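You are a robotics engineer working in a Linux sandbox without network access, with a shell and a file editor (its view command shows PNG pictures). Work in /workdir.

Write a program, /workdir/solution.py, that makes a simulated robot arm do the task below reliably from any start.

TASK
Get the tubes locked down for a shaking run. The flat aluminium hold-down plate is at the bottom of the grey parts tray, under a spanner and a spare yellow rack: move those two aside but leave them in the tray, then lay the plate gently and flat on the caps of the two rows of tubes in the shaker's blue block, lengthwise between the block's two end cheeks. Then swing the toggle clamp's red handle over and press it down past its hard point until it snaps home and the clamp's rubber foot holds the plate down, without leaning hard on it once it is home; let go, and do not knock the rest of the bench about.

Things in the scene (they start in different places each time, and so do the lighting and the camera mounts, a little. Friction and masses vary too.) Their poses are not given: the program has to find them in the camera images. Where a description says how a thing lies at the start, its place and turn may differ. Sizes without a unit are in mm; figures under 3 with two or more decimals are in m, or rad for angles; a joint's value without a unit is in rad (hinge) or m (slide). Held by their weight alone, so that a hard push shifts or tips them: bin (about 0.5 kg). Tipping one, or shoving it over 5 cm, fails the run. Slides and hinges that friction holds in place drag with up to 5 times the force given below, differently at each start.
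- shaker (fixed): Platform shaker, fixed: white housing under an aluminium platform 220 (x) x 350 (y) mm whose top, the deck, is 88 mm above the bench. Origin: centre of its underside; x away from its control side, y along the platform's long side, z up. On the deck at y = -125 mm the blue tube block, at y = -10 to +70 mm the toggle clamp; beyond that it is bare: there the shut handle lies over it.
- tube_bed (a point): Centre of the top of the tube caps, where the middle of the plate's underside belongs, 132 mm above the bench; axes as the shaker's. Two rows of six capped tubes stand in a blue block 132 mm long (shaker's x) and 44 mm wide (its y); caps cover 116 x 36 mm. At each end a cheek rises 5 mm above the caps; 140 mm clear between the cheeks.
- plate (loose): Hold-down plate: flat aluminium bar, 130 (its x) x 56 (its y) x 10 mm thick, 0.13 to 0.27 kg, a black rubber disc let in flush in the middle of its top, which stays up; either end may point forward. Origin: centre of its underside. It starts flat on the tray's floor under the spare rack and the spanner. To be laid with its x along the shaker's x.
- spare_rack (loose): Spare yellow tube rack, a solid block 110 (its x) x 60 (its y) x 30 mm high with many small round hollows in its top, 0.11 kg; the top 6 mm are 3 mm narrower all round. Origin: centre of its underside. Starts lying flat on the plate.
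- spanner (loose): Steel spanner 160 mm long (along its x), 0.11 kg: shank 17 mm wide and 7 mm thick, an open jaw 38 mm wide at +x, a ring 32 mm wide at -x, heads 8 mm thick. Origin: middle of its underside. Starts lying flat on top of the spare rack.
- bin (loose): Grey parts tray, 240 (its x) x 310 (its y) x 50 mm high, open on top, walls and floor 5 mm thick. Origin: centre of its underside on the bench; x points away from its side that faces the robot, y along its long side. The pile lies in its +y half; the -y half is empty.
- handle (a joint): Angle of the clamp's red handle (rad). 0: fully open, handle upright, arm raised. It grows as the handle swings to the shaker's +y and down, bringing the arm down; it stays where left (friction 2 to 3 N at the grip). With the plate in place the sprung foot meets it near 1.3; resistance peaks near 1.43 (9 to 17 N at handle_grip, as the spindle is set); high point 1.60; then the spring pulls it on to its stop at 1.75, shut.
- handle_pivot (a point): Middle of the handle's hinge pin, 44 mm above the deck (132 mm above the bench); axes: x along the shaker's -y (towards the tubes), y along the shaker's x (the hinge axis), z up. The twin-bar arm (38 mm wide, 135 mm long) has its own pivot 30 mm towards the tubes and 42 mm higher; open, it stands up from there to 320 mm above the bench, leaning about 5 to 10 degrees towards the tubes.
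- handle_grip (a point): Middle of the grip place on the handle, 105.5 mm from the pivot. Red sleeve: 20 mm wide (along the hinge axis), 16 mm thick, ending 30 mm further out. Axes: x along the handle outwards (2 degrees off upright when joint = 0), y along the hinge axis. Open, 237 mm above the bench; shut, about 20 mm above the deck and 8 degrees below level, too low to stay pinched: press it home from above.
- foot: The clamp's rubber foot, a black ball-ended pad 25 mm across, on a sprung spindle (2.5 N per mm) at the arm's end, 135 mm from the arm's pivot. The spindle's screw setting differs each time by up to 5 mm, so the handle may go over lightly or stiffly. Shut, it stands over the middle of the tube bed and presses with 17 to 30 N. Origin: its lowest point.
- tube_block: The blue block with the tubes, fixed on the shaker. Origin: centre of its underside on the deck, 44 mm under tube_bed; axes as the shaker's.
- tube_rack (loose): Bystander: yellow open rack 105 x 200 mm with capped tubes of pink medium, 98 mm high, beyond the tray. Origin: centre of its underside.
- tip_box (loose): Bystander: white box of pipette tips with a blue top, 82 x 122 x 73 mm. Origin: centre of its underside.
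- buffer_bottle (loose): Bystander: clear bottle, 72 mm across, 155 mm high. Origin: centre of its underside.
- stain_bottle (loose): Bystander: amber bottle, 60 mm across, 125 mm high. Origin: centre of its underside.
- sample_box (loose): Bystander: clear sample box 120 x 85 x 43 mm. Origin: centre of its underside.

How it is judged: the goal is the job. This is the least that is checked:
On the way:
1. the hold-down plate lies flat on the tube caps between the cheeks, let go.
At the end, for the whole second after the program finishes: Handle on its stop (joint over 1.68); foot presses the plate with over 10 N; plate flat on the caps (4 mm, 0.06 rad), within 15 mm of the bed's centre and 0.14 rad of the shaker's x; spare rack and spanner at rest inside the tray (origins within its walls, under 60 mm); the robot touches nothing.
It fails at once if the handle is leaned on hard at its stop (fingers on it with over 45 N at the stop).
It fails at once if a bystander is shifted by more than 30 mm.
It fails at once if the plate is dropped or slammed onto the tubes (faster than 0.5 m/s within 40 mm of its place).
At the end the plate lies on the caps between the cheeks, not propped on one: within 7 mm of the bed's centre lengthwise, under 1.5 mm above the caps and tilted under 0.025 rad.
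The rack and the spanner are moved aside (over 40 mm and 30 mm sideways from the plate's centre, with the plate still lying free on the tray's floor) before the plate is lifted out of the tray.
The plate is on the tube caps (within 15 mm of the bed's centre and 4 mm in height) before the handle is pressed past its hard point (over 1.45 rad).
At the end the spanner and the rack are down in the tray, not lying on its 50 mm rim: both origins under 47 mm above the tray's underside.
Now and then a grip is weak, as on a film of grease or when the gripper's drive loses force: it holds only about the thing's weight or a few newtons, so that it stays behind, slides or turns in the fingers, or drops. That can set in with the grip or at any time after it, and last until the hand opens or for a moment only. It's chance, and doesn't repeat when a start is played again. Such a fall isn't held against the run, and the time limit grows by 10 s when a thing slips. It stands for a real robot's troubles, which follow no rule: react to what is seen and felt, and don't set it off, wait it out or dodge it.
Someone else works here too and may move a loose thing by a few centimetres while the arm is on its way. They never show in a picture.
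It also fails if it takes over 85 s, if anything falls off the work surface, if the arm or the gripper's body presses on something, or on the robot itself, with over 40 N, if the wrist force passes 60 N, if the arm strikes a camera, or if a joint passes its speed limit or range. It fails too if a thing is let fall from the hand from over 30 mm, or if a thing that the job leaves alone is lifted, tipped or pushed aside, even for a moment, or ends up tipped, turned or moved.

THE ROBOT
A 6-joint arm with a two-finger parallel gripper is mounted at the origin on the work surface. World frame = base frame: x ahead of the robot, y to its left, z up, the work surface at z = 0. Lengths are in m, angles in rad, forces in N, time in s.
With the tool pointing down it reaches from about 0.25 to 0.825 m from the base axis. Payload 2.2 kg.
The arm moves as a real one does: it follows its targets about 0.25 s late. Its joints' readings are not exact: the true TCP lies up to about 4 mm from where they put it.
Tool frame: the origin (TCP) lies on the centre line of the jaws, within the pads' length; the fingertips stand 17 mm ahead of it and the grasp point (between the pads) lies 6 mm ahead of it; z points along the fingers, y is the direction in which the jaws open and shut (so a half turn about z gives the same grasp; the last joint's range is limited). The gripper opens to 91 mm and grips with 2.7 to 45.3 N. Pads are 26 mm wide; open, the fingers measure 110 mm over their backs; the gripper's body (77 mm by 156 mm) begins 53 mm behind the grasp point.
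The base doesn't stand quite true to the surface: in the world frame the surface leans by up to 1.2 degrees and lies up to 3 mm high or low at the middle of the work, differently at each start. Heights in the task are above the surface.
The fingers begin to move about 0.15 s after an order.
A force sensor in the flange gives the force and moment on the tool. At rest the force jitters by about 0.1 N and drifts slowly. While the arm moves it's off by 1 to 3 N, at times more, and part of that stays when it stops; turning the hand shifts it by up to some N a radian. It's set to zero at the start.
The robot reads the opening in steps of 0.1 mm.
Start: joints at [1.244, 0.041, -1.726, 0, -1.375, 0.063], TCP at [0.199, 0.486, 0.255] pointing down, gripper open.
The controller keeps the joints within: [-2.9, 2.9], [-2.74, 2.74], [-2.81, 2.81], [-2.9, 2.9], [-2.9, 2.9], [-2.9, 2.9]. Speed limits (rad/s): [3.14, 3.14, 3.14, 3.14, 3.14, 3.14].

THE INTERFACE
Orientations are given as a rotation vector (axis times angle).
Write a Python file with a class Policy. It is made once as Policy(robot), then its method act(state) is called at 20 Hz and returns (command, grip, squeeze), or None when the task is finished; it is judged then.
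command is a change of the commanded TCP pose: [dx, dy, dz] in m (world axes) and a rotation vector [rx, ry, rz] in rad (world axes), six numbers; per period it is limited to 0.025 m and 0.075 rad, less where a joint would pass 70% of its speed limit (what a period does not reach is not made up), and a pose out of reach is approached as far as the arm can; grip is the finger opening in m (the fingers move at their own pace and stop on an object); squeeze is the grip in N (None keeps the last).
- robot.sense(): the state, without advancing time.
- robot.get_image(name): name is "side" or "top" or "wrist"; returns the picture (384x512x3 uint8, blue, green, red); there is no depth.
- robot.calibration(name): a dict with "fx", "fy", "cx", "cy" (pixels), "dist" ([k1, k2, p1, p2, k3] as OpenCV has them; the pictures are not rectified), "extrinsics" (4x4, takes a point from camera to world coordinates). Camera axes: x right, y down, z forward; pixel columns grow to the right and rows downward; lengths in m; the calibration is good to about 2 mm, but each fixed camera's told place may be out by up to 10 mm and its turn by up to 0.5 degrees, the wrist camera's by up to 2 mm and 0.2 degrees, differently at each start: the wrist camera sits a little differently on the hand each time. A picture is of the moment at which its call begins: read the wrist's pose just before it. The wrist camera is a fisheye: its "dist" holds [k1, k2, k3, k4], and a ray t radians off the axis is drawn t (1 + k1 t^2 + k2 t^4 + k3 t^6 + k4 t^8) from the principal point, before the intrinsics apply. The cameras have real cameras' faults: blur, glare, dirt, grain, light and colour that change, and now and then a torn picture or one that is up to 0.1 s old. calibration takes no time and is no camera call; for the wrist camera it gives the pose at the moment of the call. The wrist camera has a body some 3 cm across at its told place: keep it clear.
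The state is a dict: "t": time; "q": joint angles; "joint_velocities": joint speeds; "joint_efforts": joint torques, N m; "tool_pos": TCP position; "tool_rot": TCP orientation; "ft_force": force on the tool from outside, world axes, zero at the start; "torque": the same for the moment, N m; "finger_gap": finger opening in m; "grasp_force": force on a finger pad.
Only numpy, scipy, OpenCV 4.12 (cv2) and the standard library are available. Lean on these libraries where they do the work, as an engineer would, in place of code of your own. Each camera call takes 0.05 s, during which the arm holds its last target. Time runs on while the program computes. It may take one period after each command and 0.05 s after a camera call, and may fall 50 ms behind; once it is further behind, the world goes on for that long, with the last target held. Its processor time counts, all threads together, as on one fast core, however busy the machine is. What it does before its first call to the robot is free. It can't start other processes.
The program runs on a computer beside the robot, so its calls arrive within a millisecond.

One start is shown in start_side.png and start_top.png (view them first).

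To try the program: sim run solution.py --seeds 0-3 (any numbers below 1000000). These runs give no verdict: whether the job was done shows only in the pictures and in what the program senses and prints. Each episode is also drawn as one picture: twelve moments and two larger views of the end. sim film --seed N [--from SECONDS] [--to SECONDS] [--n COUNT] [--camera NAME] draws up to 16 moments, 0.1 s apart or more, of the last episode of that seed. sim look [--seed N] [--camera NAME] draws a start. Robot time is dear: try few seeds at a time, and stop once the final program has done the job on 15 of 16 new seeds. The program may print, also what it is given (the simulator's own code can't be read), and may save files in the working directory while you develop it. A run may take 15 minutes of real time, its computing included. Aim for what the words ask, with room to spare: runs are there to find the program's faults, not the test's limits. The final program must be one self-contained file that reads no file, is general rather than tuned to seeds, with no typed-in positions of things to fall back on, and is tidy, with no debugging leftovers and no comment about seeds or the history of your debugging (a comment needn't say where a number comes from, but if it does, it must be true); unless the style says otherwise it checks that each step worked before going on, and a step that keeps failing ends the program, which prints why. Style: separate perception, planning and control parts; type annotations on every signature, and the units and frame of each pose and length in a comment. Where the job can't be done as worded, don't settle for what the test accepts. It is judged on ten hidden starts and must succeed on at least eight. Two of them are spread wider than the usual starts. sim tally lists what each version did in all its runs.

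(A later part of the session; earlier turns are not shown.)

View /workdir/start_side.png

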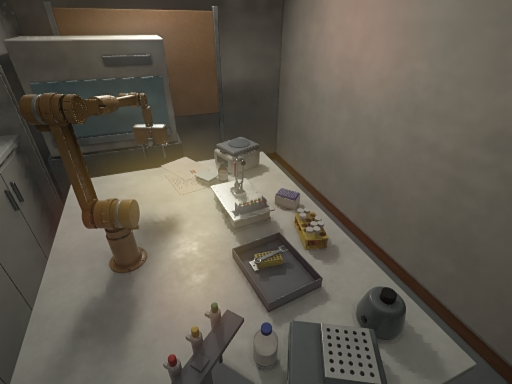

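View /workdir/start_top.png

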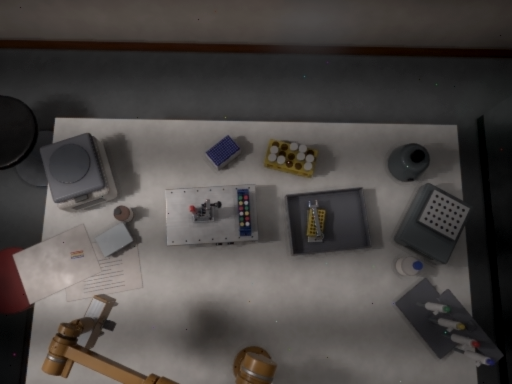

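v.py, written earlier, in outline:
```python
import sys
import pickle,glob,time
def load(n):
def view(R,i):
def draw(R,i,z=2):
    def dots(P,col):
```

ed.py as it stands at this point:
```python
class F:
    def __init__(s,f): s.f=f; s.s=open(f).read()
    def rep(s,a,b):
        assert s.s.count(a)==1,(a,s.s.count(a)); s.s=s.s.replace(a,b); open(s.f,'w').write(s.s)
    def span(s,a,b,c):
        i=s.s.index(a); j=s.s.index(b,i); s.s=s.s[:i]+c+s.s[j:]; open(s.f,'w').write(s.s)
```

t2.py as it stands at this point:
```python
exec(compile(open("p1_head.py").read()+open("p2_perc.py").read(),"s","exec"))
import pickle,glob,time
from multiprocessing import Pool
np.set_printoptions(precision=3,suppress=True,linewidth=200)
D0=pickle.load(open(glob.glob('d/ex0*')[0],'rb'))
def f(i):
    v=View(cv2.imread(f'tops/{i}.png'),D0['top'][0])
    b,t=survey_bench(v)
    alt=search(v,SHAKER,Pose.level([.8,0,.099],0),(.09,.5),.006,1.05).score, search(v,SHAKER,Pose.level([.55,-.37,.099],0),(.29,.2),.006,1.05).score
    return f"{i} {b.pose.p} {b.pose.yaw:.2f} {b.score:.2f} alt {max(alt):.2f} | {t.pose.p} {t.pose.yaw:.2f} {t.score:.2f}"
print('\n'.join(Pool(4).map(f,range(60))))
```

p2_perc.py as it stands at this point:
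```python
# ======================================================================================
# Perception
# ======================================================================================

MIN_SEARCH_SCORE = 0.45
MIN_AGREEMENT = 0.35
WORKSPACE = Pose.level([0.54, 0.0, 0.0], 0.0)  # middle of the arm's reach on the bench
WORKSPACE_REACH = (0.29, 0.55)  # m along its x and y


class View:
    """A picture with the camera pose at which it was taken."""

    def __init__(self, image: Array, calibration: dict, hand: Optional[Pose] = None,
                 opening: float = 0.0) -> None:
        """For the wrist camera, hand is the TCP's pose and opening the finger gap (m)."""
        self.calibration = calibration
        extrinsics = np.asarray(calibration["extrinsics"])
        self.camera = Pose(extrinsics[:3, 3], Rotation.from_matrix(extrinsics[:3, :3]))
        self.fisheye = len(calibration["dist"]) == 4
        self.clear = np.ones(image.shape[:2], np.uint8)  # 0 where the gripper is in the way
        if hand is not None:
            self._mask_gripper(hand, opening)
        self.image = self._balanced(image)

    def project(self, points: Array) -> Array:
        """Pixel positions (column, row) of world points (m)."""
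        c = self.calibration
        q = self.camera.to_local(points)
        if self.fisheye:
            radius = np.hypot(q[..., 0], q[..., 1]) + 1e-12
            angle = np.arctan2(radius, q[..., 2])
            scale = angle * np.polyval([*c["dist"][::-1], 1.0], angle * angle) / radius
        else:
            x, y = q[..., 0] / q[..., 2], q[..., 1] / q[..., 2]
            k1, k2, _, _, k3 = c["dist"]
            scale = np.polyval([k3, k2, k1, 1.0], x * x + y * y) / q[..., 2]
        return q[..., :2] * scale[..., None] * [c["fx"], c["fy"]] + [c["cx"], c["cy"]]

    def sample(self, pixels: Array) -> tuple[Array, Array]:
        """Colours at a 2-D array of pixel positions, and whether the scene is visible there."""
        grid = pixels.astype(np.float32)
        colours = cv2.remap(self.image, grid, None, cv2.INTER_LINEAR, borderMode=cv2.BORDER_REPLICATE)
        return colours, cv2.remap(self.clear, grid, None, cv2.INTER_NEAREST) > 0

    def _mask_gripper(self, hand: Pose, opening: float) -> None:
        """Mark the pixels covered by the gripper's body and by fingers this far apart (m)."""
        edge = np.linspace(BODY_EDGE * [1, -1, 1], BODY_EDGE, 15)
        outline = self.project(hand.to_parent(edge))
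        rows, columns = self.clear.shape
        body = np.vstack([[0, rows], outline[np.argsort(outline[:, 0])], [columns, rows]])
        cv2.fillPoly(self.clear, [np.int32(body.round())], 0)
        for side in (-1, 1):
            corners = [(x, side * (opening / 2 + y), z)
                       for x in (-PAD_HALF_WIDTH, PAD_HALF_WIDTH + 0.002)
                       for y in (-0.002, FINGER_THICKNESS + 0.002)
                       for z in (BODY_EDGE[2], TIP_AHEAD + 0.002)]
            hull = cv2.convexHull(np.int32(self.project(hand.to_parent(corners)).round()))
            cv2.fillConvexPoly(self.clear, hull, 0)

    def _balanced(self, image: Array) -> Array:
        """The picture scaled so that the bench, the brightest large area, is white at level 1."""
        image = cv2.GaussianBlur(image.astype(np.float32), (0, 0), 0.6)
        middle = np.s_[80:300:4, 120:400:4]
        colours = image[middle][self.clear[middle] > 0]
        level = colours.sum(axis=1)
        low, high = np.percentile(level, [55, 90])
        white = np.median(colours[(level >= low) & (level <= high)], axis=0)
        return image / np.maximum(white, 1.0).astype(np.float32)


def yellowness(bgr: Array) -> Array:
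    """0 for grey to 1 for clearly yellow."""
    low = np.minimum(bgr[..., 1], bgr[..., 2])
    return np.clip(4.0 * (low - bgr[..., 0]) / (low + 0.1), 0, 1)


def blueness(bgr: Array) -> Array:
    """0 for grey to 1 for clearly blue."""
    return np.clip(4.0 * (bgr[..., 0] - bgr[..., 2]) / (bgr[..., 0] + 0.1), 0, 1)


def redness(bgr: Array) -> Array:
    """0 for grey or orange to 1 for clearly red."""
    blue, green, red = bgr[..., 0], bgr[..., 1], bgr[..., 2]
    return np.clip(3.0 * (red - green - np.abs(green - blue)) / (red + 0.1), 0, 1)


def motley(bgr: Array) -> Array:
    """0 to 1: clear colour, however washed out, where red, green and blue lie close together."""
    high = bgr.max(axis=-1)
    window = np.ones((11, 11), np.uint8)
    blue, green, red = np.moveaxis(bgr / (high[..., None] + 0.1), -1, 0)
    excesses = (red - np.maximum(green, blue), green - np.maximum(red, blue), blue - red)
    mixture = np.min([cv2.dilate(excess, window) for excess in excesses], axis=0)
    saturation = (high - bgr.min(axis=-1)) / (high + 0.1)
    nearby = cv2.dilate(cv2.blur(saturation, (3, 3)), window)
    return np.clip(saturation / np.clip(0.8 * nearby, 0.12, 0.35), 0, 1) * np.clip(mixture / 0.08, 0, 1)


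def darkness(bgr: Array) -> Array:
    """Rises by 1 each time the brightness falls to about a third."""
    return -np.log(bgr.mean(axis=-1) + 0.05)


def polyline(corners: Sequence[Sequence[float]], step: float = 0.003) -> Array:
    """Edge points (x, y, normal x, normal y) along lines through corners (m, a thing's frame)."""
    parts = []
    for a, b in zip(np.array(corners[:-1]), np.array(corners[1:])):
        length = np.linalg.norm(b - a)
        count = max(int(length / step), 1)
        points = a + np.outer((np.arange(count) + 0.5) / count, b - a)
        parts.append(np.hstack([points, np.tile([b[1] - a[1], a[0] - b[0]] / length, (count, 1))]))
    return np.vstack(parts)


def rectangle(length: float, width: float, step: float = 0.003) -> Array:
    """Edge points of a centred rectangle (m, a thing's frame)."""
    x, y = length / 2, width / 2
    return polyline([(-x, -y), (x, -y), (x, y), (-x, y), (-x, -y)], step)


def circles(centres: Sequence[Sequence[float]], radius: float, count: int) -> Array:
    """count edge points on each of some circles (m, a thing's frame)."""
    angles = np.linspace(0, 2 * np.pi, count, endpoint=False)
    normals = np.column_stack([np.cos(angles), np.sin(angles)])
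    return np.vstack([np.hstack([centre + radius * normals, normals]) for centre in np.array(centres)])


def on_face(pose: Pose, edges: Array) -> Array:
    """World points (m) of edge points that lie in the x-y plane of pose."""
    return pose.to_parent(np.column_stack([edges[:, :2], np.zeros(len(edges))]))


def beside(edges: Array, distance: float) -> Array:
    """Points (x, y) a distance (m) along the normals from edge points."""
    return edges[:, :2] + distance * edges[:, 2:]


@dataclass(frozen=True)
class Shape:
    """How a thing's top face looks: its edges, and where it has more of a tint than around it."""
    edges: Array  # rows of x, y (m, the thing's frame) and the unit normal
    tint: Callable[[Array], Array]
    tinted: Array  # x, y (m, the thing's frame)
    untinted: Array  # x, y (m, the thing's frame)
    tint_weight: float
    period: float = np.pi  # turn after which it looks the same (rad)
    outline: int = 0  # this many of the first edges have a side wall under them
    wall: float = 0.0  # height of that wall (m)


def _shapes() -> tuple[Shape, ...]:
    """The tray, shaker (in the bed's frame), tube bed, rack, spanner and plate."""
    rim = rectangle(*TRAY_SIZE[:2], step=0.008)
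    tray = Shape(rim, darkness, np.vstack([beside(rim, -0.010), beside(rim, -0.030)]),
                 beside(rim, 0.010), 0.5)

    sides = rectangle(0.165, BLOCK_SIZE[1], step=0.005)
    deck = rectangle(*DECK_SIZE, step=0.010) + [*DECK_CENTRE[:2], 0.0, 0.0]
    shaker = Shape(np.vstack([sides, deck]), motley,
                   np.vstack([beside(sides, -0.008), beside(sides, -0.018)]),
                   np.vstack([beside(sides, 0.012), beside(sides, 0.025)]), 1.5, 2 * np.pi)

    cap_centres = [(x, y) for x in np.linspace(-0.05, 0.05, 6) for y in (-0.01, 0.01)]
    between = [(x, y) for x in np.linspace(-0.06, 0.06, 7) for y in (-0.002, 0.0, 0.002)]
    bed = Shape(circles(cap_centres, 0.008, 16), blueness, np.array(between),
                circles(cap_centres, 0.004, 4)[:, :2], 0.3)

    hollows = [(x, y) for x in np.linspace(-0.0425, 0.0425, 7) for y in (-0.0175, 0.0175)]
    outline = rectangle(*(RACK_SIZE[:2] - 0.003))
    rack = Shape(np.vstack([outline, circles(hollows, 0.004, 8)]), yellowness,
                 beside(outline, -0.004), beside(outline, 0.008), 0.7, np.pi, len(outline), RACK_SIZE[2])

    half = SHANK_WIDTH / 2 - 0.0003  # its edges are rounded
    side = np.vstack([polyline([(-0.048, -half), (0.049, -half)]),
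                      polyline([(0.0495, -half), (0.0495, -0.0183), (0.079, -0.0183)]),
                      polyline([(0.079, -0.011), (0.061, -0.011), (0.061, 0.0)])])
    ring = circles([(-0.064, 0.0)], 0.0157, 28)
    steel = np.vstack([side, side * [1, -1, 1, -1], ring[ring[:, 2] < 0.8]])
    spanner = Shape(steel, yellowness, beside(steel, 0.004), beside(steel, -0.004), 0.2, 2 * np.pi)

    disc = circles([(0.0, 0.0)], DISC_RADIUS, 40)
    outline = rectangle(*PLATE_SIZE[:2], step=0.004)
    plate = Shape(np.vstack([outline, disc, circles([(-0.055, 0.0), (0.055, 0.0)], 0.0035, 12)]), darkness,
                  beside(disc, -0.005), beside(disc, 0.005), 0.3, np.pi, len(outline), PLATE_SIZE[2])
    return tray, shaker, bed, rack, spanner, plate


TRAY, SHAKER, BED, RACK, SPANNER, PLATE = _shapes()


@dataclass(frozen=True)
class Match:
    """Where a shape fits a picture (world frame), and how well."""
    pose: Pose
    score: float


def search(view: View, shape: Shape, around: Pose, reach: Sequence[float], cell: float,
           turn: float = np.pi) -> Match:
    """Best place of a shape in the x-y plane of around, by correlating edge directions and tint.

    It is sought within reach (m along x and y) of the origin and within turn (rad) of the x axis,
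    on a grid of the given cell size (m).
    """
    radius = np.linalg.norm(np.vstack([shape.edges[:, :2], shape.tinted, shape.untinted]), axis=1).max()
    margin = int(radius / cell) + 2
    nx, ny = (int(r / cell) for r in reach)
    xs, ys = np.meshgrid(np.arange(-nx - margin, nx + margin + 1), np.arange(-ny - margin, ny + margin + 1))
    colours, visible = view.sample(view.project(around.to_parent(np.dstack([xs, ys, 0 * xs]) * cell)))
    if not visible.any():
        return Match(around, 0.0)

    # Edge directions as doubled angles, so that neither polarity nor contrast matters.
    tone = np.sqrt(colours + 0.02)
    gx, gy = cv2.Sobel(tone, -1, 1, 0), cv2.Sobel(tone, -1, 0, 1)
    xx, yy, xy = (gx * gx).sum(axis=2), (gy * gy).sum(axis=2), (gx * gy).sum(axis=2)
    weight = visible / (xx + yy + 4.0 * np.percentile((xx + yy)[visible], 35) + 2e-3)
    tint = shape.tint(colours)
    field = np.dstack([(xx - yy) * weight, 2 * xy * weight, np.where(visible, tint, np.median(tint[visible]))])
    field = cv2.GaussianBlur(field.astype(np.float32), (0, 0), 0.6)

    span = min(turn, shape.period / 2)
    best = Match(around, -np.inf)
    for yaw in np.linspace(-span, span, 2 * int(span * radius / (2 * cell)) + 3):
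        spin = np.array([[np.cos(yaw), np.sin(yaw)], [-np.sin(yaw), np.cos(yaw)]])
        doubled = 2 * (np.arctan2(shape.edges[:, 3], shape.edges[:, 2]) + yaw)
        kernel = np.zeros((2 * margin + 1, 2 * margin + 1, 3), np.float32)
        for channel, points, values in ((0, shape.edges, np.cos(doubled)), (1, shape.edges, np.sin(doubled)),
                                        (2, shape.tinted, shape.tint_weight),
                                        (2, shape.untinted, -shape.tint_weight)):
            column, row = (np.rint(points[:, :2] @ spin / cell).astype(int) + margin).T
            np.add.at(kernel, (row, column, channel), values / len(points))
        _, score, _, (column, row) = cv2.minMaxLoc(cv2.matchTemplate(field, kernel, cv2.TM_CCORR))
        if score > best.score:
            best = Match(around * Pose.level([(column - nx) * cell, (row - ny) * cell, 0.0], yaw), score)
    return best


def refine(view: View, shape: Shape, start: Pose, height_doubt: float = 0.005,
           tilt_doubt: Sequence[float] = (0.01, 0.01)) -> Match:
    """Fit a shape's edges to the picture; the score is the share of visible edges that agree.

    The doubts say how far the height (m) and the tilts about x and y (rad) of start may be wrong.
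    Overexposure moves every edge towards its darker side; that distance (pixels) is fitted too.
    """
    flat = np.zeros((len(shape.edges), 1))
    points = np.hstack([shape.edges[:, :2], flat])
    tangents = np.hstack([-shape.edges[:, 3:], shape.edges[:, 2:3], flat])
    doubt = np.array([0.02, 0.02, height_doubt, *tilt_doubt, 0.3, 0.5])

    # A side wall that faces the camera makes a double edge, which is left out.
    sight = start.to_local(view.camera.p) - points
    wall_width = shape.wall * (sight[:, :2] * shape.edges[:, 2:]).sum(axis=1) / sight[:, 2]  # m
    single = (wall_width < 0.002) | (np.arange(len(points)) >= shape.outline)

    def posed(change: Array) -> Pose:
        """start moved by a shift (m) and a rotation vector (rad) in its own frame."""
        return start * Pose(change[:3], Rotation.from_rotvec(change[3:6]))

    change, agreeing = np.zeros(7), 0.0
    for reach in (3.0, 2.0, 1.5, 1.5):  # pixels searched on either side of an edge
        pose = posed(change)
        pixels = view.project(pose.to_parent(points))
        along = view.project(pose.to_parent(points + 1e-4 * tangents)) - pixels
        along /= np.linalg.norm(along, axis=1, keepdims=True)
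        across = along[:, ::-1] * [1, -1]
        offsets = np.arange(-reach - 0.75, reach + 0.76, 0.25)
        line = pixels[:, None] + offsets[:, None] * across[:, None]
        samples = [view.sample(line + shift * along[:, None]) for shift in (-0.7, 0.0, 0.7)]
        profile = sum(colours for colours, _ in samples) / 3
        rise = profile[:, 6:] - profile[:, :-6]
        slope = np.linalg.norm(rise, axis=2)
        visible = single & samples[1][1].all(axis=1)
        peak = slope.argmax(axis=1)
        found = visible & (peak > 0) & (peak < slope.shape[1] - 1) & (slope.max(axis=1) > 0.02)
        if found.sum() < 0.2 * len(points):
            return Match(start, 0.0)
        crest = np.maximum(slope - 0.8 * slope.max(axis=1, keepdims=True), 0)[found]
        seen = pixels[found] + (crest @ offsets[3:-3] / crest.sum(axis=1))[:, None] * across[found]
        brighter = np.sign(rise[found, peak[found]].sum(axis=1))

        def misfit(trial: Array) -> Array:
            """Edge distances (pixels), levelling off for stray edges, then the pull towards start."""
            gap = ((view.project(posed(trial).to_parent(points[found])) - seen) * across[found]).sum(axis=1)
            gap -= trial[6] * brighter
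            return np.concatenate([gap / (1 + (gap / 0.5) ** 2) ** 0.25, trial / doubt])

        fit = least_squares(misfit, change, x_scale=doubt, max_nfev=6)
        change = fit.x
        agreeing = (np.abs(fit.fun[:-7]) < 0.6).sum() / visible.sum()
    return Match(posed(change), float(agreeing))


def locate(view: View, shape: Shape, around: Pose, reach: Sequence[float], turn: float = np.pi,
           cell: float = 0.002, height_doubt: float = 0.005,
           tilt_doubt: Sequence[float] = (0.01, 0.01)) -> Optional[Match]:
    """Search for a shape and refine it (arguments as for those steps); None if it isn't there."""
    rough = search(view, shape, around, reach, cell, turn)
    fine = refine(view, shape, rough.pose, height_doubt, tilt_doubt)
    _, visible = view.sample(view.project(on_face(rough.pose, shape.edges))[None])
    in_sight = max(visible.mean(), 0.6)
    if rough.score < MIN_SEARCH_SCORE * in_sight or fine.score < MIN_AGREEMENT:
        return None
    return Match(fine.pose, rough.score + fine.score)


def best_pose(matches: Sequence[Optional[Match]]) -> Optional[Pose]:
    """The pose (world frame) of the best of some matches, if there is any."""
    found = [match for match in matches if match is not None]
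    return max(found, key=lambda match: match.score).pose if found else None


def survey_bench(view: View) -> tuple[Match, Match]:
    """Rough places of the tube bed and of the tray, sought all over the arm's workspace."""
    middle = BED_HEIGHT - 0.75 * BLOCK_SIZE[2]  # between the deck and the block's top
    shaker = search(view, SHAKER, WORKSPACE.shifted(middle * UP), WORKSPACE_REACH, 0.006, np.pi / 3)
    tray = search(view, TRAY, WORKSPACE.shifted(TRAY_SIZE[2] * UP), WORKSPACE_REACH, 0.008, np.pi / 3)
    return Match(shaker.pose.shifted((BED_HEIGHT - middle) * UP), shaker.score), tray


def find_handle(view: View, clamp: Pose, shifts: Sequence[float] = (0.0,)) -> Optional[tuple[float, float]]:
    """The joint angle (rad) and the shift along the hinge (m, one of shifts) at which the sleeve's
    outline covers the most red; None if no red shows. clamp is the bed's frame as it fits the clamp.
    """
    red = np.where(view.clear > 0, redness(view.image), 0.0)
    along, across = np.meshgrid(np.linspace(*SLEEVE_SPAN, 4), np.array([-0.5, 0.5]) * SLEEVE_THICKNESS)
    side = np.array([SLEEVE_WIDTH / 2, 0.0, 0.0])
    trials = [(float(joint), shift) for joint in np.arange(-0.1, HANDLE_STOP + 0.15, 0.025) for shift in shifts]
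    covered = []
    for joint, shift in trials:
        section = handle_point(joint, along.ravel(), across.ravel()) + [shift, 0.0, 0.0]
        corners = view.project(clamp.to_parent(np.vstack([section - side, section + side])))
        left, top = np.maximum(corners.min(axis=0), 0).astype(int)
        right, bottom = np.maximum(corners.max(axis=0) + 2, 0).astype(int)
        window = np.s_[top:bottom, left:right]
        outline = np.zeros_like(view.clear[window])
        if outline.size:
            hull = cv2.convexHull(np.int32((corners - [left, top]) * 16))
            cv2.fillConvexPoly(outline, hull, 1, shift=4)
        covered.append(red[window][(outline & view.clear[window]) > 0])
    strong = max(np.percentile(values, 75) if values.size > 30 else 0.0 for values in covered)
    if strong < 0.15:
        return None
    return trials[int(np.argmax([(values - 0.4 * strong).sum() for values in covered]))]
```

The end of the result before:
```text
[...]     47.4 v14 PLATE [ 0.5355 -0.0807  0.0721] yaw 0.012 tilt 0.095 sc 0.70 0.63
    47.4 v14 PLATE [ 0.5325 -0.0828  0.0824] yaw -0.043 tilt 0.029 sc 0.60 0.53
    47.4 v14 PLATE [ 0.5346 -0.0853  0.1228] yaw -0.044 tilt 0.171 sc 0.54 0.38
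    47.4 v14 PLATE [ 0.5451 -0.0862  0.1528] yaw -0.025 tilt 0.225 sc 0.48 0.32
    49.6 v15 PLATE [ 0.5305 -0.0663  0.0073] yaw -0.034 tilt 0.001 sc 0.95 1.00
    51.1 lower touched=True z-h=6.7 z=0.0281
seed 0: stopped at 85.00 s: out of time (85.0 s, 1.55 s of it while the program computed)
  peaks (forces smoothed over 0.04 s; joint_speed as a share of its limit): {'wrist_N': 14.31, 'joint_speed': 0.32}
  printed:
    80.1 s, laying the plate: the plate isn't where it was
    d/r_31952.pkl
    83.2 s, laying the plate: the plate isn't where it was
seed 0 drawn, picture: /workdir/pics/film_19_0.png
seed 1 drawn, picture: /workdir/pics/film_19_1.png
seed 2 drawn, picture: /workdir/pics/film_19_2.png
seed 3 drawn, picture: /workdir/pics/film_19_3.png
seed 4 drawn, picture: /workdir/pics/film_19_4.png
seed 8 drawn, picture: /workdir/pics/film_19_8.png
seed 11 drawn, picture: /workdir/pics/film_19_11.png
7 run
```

```bash
cd /workdir; python3 -c "
from v import *
R=load(31952);print('\n'.join(t for t in R['txt'] if 'TRAY' not in t)); n=len(R['views'])
sheet([draw(R,i) for i in range(5,n)][:18])
import glob
for f in sorted(glob.glob('d/r_*')):
    R=pickle.load(open(f,'rb'))
    for i,j in R.get('hj',[])[1:]:
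        print(f,i,j,find_handle(view(R,i),Pose.level(*R['bed']),np.arange(-.004,.0041,.001)))
"
```

View /workdir/m.png

```text
top SHAKER [0.534 0.024 0.099] -0.15 0.92
4.5 v1 BED [0.5178 0.0215 0.1339] yaw -0.199 tilt 0.002 sc 0.92 0.90
6.1 v2 RACK [ 0.4636 -0.145   0.044 ] yaw -0.312 tilt 0.003 sc 0.95 0.83
6.1 v2 SPANNER [ 0.4724 -0.1473  0.0538] yaw -0.375 tilt 0.003 sc 0.80 0.97
7.9 v3 RACK [ 0.4635 -0.1455  0.0457] yaw -0.316 tilt 0.004 sc 1.08 0.82
7.9 v3 SPANNER [ 0.4731 -0.1475  0.0524] yaw -0.371 tilt 0.004 sc 0.75 0.90
10.6 lower touched=False z-h=3.4 z=0.0441
12.2 v4 RACK [ 0.4636 -0.1463  0.0624] yaw -0.311 tilt 0.036 sc 0.58 0.96
16.8 lower touched=True z-h=10.3 z=0.0300
19.6 v5 RACK [ 0.4637 -0.2884  0.0304] yaw 0.068 tilt 0.005 sc 0.81 0.86
19.6 v5 SPANNER [ 0.4746 -0.2871  0.034 ] yaw 0.004 tilt 0.000 sc 0.83 0.95
19.6 v5 PLATE [ 0.4558 -0.1375  0.0141] yaw -0.189 tilt 0.002 sc 1.00 1.00
21.4 v6 SPANNER [ 0.4729 -0.286   0.0353] yaw 0.009 tilt 0.001 sc 0.83 0.88
24.1 lower touched=False z-h=3.5 z=0.0554
24.8 lower touched=True z-h=15.7 z=0.0500
26.3 v7 SPANNER [ 0.4727 -0.2855  0.0499] yaw 0.023 tilt 0.030 sc 0.38 0.97
30.7 lower touched=True z-h=5.6 z=0.0316
33.2 v8 RACK [ 0.4638 -0.2981  0.0321] yaw 0.059 tilt 0.004 sc 0.92 0.99
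33.2 v8 SPANNER [ 0.4685 -0.3307  0.0406] yaw 0.064 tilt 0.000 sc 0.55 0.64
33.2 v8 SPANNER [ 0.4741 -0.3423  0.0159] yaw 0.063 tilt 0.000 sc 0.55 0.57
33.2 v8 SPANNER [ 0.4689 -0.3331  0.0356] yaw 0.065 tilt 0.000 sc 0.55 0.64
33.2 v8 SPANNER [ 0.4655 -0.3457  0.044 ] yaw -3.064 tilt 0.001 sc 0.58 0.43
33.2 v8 PLATE [ 0.4548 -0.1275  0.0124] yaw -0.189 tilt 0.001 sc 0.64 0.75
35.9 v9 PLATE [ 0.455  -0.129   0.0143] yaw -0.188 tilt 0.001 sc 0.60 0.71
37.4 lower touched=False z-h=3.5 z=0.0319
38.2 lower touched=True z-h=7.1 z=0.0243
39.9 v10 PLATE [ 0.4543 -0.1288  0.0309] yaw -0.186 tilt 0.040 sc 0.47 0.65
42.8 v11 PLATE [0.5176 0.0218 0.1587] yaw 0.014 tilt 0.053 sc 0.36 0.49
46.0 lower touched=True z-h=10.2 z=0.1555
48.1 v12 PLATE [0.5224 0.021  0.1446] yaw -0.411 tilt 0.002 sc 0.46 0.54
49.5 v13 PLATE [0.5218 0.0208 0.1435] yaw -0.403 tilt 0.001 sc 0.38 0.64
52.5 lower touched=False z-h=3.5 z=0.1611
54.0 lower touched=False z-h=1.4 z=0.1478
55.4 v14 PLATE [0.5202 0.0207 0.1559] yaw -0.252 tilt 0.025 sc 0.34 0.51
57.7 v15 PLATE [0.5202 0.0228 0.1684] yaw -0.117 tilt 0.040 sc 0.36 0.51
62.2 lower touched=True z-h=10.0 z=0.1472
64.2 v16 PLATE [0.5214 0.0221 0.1432] yaw -0.353 tilt 0.002 sc 0.46 0.36
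65.6 v17 PLATE [0.5207 0.0216 0.1439] yaw -0.434 tilt 0.001 sc 0.41 0.64
67.2 lower touched=False z-h=3.4 z=0.1614
68.7 lower touched=False z-h=1.3 z=0.1481
70.0 v18 PLATE [0.5186 0.0211 0.1537] yaw -0.226 tilt 0.006 sc 0.35 0.59
71.2 v19 PLATE [0.5186 0.0227 0.1614] yaw -0.190 tilt 0.010 sc 0.35 0.58
74.7 lower touched=True z-h=19.1 z=0.1597
76.7 lower touched=False z-h=7.5 z=0.1551
78.7 v20 PLATE [0.5185 0.0235 0.143 ] yaw -0.403 tilt 0.003 sc 0.49 0.53
80.0 v21 PLATE [0.5195 0.0279 0.1361] yaw -0.257 tilt 0.000 sc 0.40 0.34
81.8 v22 PLATE [0.5186 0.0237 0.1426] yaw -0.404 tilt 0.003 sc 0.50 0.56
d/r_17594.pkl 15 0.8499999999999998 (0.8999999999999998, np.float64(0.002))
d/r_17594.pkl 16 1.7499999999999996 (1.7999999999999994, np.float64(0.003))
d/r_33363.pkl 17 0.8249999999999998 (0.8249999999999998, np.float64(-0.001))
d/r_33363.pkl 18 1.8249999999999995 (1.8499999999999994, np.float64(0.001))
d/r_4067.pkl 13 0.8249999999999998 (0.8249999999999998, np.float64(0.001))
d/r_4067.pkl 14 1.6499999999999995 (1.7999999999999994, np.float64(0.004))
d/r_47666.pkl 11 0.8999999999999998 (0.9249999999999997, np.float64(0.002))
d/r_47666.pkl 12 1.7499999999999996 (1.7999999999999994, np.float64(0.002))
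d/r_57910.pkl 18 0.8499999999999998 (0.8999999999999998, np.float64(0.002))
d/r_57910.pkl 19 1.7999999999999994 (1.8499999999999994, np.float64(0.003))
```

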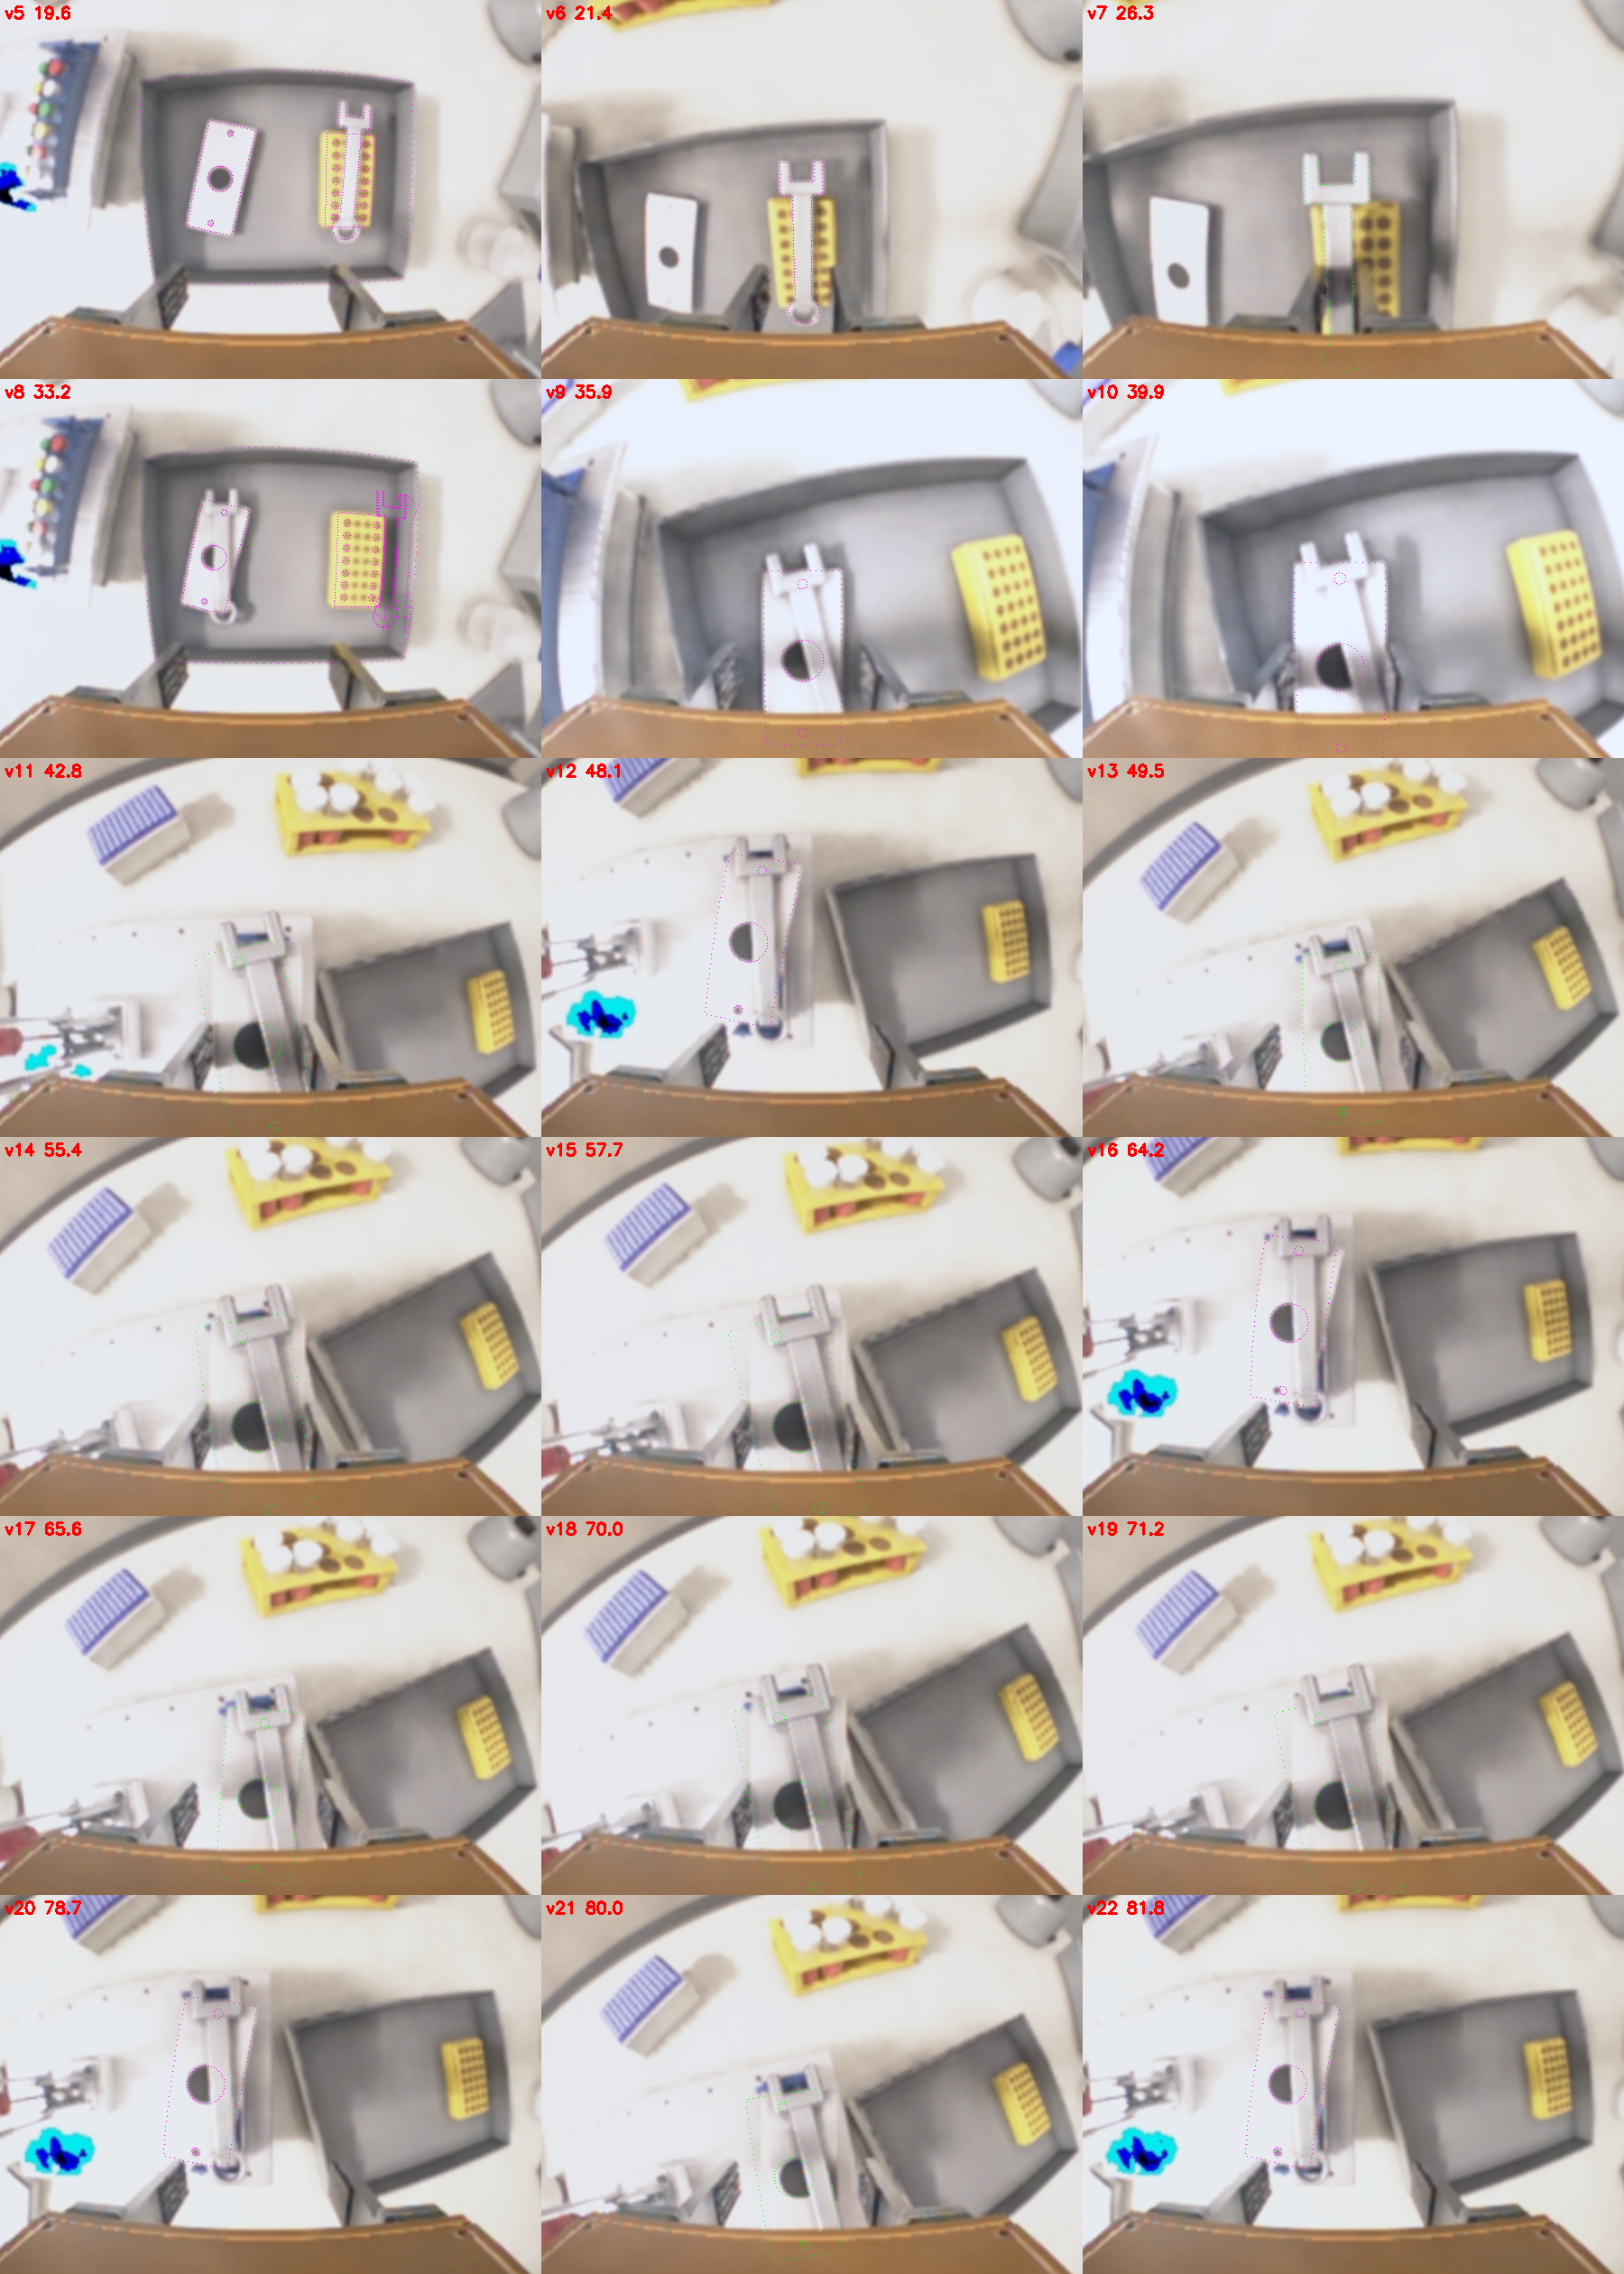

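```bash
cd /workdir; python3 - <<'E'
from ed import F
f=F('p2_perc.py')
f.span("    side = np.vstack([polyline([(-0.048","    disc = circles",'''    side = np.vstack([polyline([(-0.048, -half), (0.049, -half)], step=0.006),
                      polyline([(0.0495, -half), (0.0495, -0.0183), (0.079, -0.0183), (0.079, -0.011),
                                (0.061, -0.011), (0.061, 0.0)], step=0.0025)])
    ring = np.vstack([circles([(-0.064, 0.0)], 0.0157, 36), circles([(-0.064, 0.0)], 0.0105, 16)])
    steel = np.vstack([side, side * [1, -1, 1, -1], ring[ring[:, 2] < 0.8]])
    spanner = Shape(steel, yellowness, beside(steel, 0.004), beside(steel, -0.004), 0.0, 2 * np.pi)

''')
E
cat > t5.py <<'E'
from v import *
from multiprocessing import Pool
jobs=[]
for fn in sorted(glob.glob('d/r_*')):
    R=pickle.load(open(fn,'rb'))
    for f in R['fits']:
        if f[1]=='TRAY': jobs.append((fn,f[0]))
def g(j):
    R=pickle.load(open(j[0],'rb'));fs={f[1]:f for f in R['fits'] if f[0]==j[1]};v=view(R,j[1])
    T=Pose(fs['TRAY'][2],Rotation.from_rotvec(fs['TRAY'][3]));fl=fs['RACK'][6][0][2]-.035;s=f'{j} '
    for h in (.010,.027,.044):
        m=search(v,SPANNER,Pose.level([*T.p[:2],fl+h],T.yaw),(.08,.135),.0025);r=refine(v,SPANNER,m.pose,.01)
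        s+=f'| {(r.pose.p*1000).round()} {r.pose.yaw:.2f} {m.score:.2f} {r.score:.2f}'
    return s+f' rack z {fs["RACK"][2][2]*1000:.0f}'
print('\n'.join(Pool(4).map(g,jobs)))
E
OMP_NUM_THREADS=1 python3 t5.py
```

```text
('d/r_17594.pkl', 2) | [ 443. -176.   13.] -0.48 0.48 0.80| [ 440. -178.   35.] -0.48 0.49 0.81| [ 440. -179.   37.] -0.48 0.63 0.79 rack z 39
('d/r_17594.pkl', 5) | [ 429. -333.   12.] -0.35 0.52 0.82| [ 426. -326.   30.] -0.36 0.60 0.83| [ 425. -325.   35.] -0.35 0.56 0.89 rack z 26
('d/r_31952.pkl', 2) | [ 477. -144.   30.] -0.37 0.46 0.79| [ 474. -146.   46.] -0.38 0.50 0.79| [ 472. -147.   54.] -0.37 0.58 0.92 rack z 44
('d/r_31952.pkl', 5) | [ 479. -293.   15.] 0.01 0.52 0.78| [ 475. -288.   32.] 0.00 0.65 0.85| [ 473. -285.   41.] 0.01 0.65 0.91 rack z 30
('d/r_31952.pkl', 8) | [ 457. -137.   13.] 0.05 0.49 0.77| [ 456. -139.   24.] 0.06 0.52 0.76| [ 462. -156.   46.] -0.15 0.39 0.47 rack z 32
('d/r_33363.pkl', 2) | [ 691. -142.   28.] -0.09 0.52 0.85| [ 687. -145.   41.] -0.09 0.55 0.85| [ 683. -147.   52.] -0.09 0.66 0.92 rack z 43
('d/r_33363.pkl', 5) | [ 722. -279.   11.] 1.23 0.57 0.85| [ 722. -279.   14.] 1.23 0.48 0.91| [ 715. -277.   40.] 1.20 0.38 0.63 rack z 34
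('d/r_33363.pkl', 8) | [ 722. -279.   11.] 1.23 0.53 0.82| [ 722. -279.   14.] 1.23 0.44 0.89| [ 715. -277.   41.] 1.21 0.35 0.64 rack z 35
('d/r_33363.pkl', 11) | [ 617. -258.   17.] -0.05 0.50 0.77| [ 616. -255.   31.] -0.06 0.48 0.76| [ 615. -252.   47.] -0.06 0.54 0.79 rack z 33
('d/r_4067.pkl', 2) | [ 452. -158.   18.] -0.05 0.52 0.78| [ 448. -161.   33.] -0.05 0.54 0.82| [ 448. -161.   36.] -0.05 0.60 0.85 rack z 35
('d/r_4067.pkl', 4) | [ 454. -152.   11.] -0.04 0.52 0.72| [ 448. -156.   34.] -0.05 0.55 0.85| [ 448. -156.   36.] -0.05 0.62 0.79 rack z 35
('d/r_4067.pkl', 7) | [ 427. -298.   16.] -0.26 0.45 0.77| [ 426. -295.   23.] -0.26 0.53 0.82| [ 425. -292.   34.] -0.25 0.50 0.89 rack z 25
('d/r_47362.pkl', 2) | [ 530. -294.   17.] -0.10 0.51 0.72| [ 528. -298.   40.] -0.09 0.57 0.81| [ 527. -300.   52.] -0.09 0.70 0.96 rack z 43
('d/r_47362.pkl', 5) | [ 547. -445.   19.] 0.08 0.48 0.78| [ 544. -441.   33.] 0.08 0.57 0.85| [ 543. -439.   43.] 0.08 0.60 0.91 rack z 33
('d/r_47666.pkl', 3) | [ 523. -178.   21.] 0.05 0.48 0.82| [ 518. -181.   37.] 0.05 0.53 0.82| [ 518. -182.   39.] 0.05 0.66 0.85 rack z 37
('d/r_47666.pkl', 6) | [ 481. -330.   17.] -0.06 0.53 0.78| [ 479. -326.   29.] -0.06 0.60 0.84| [ 477. -323.   40.] -0.07 0.65 0.96 rack z 29
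('d/r_57910.pkl', 2) | [ 552. -184.   19.] -0.19 0.45 0.77| [ 550. -184.   32.] -0.19 0.51 0.79| [ 547. -185.   43.] -0.18 0.59 0.83 rack z 44
('d/r_57910.pkl', 5) | [ 544. -326.   19.] -0.16 0.46 0.76| [ 543. -322.   29.] -0.16 0.52 0.81| [ 541. -318.   42.] -0.17 0.48 0.84 rack z 34
('d/r_57910.pkl', 8) | [ 545. -327.   19.] -0.16 0.44 0.78| [ 544. -323.   30.] -0.16 0.52 0.82| [ 542. -318.   42.] -0.17 0.48 0.85 rack z 34
('d/r_57910.pkl', 12) | [ 545. -326.   20.] -0.16 0.45 0.77| [ 544. -323.   29.] -0.16 0.53 0.81| [ 542. -318.   42.] -0.17 0.49 0.87 rack z 34
```

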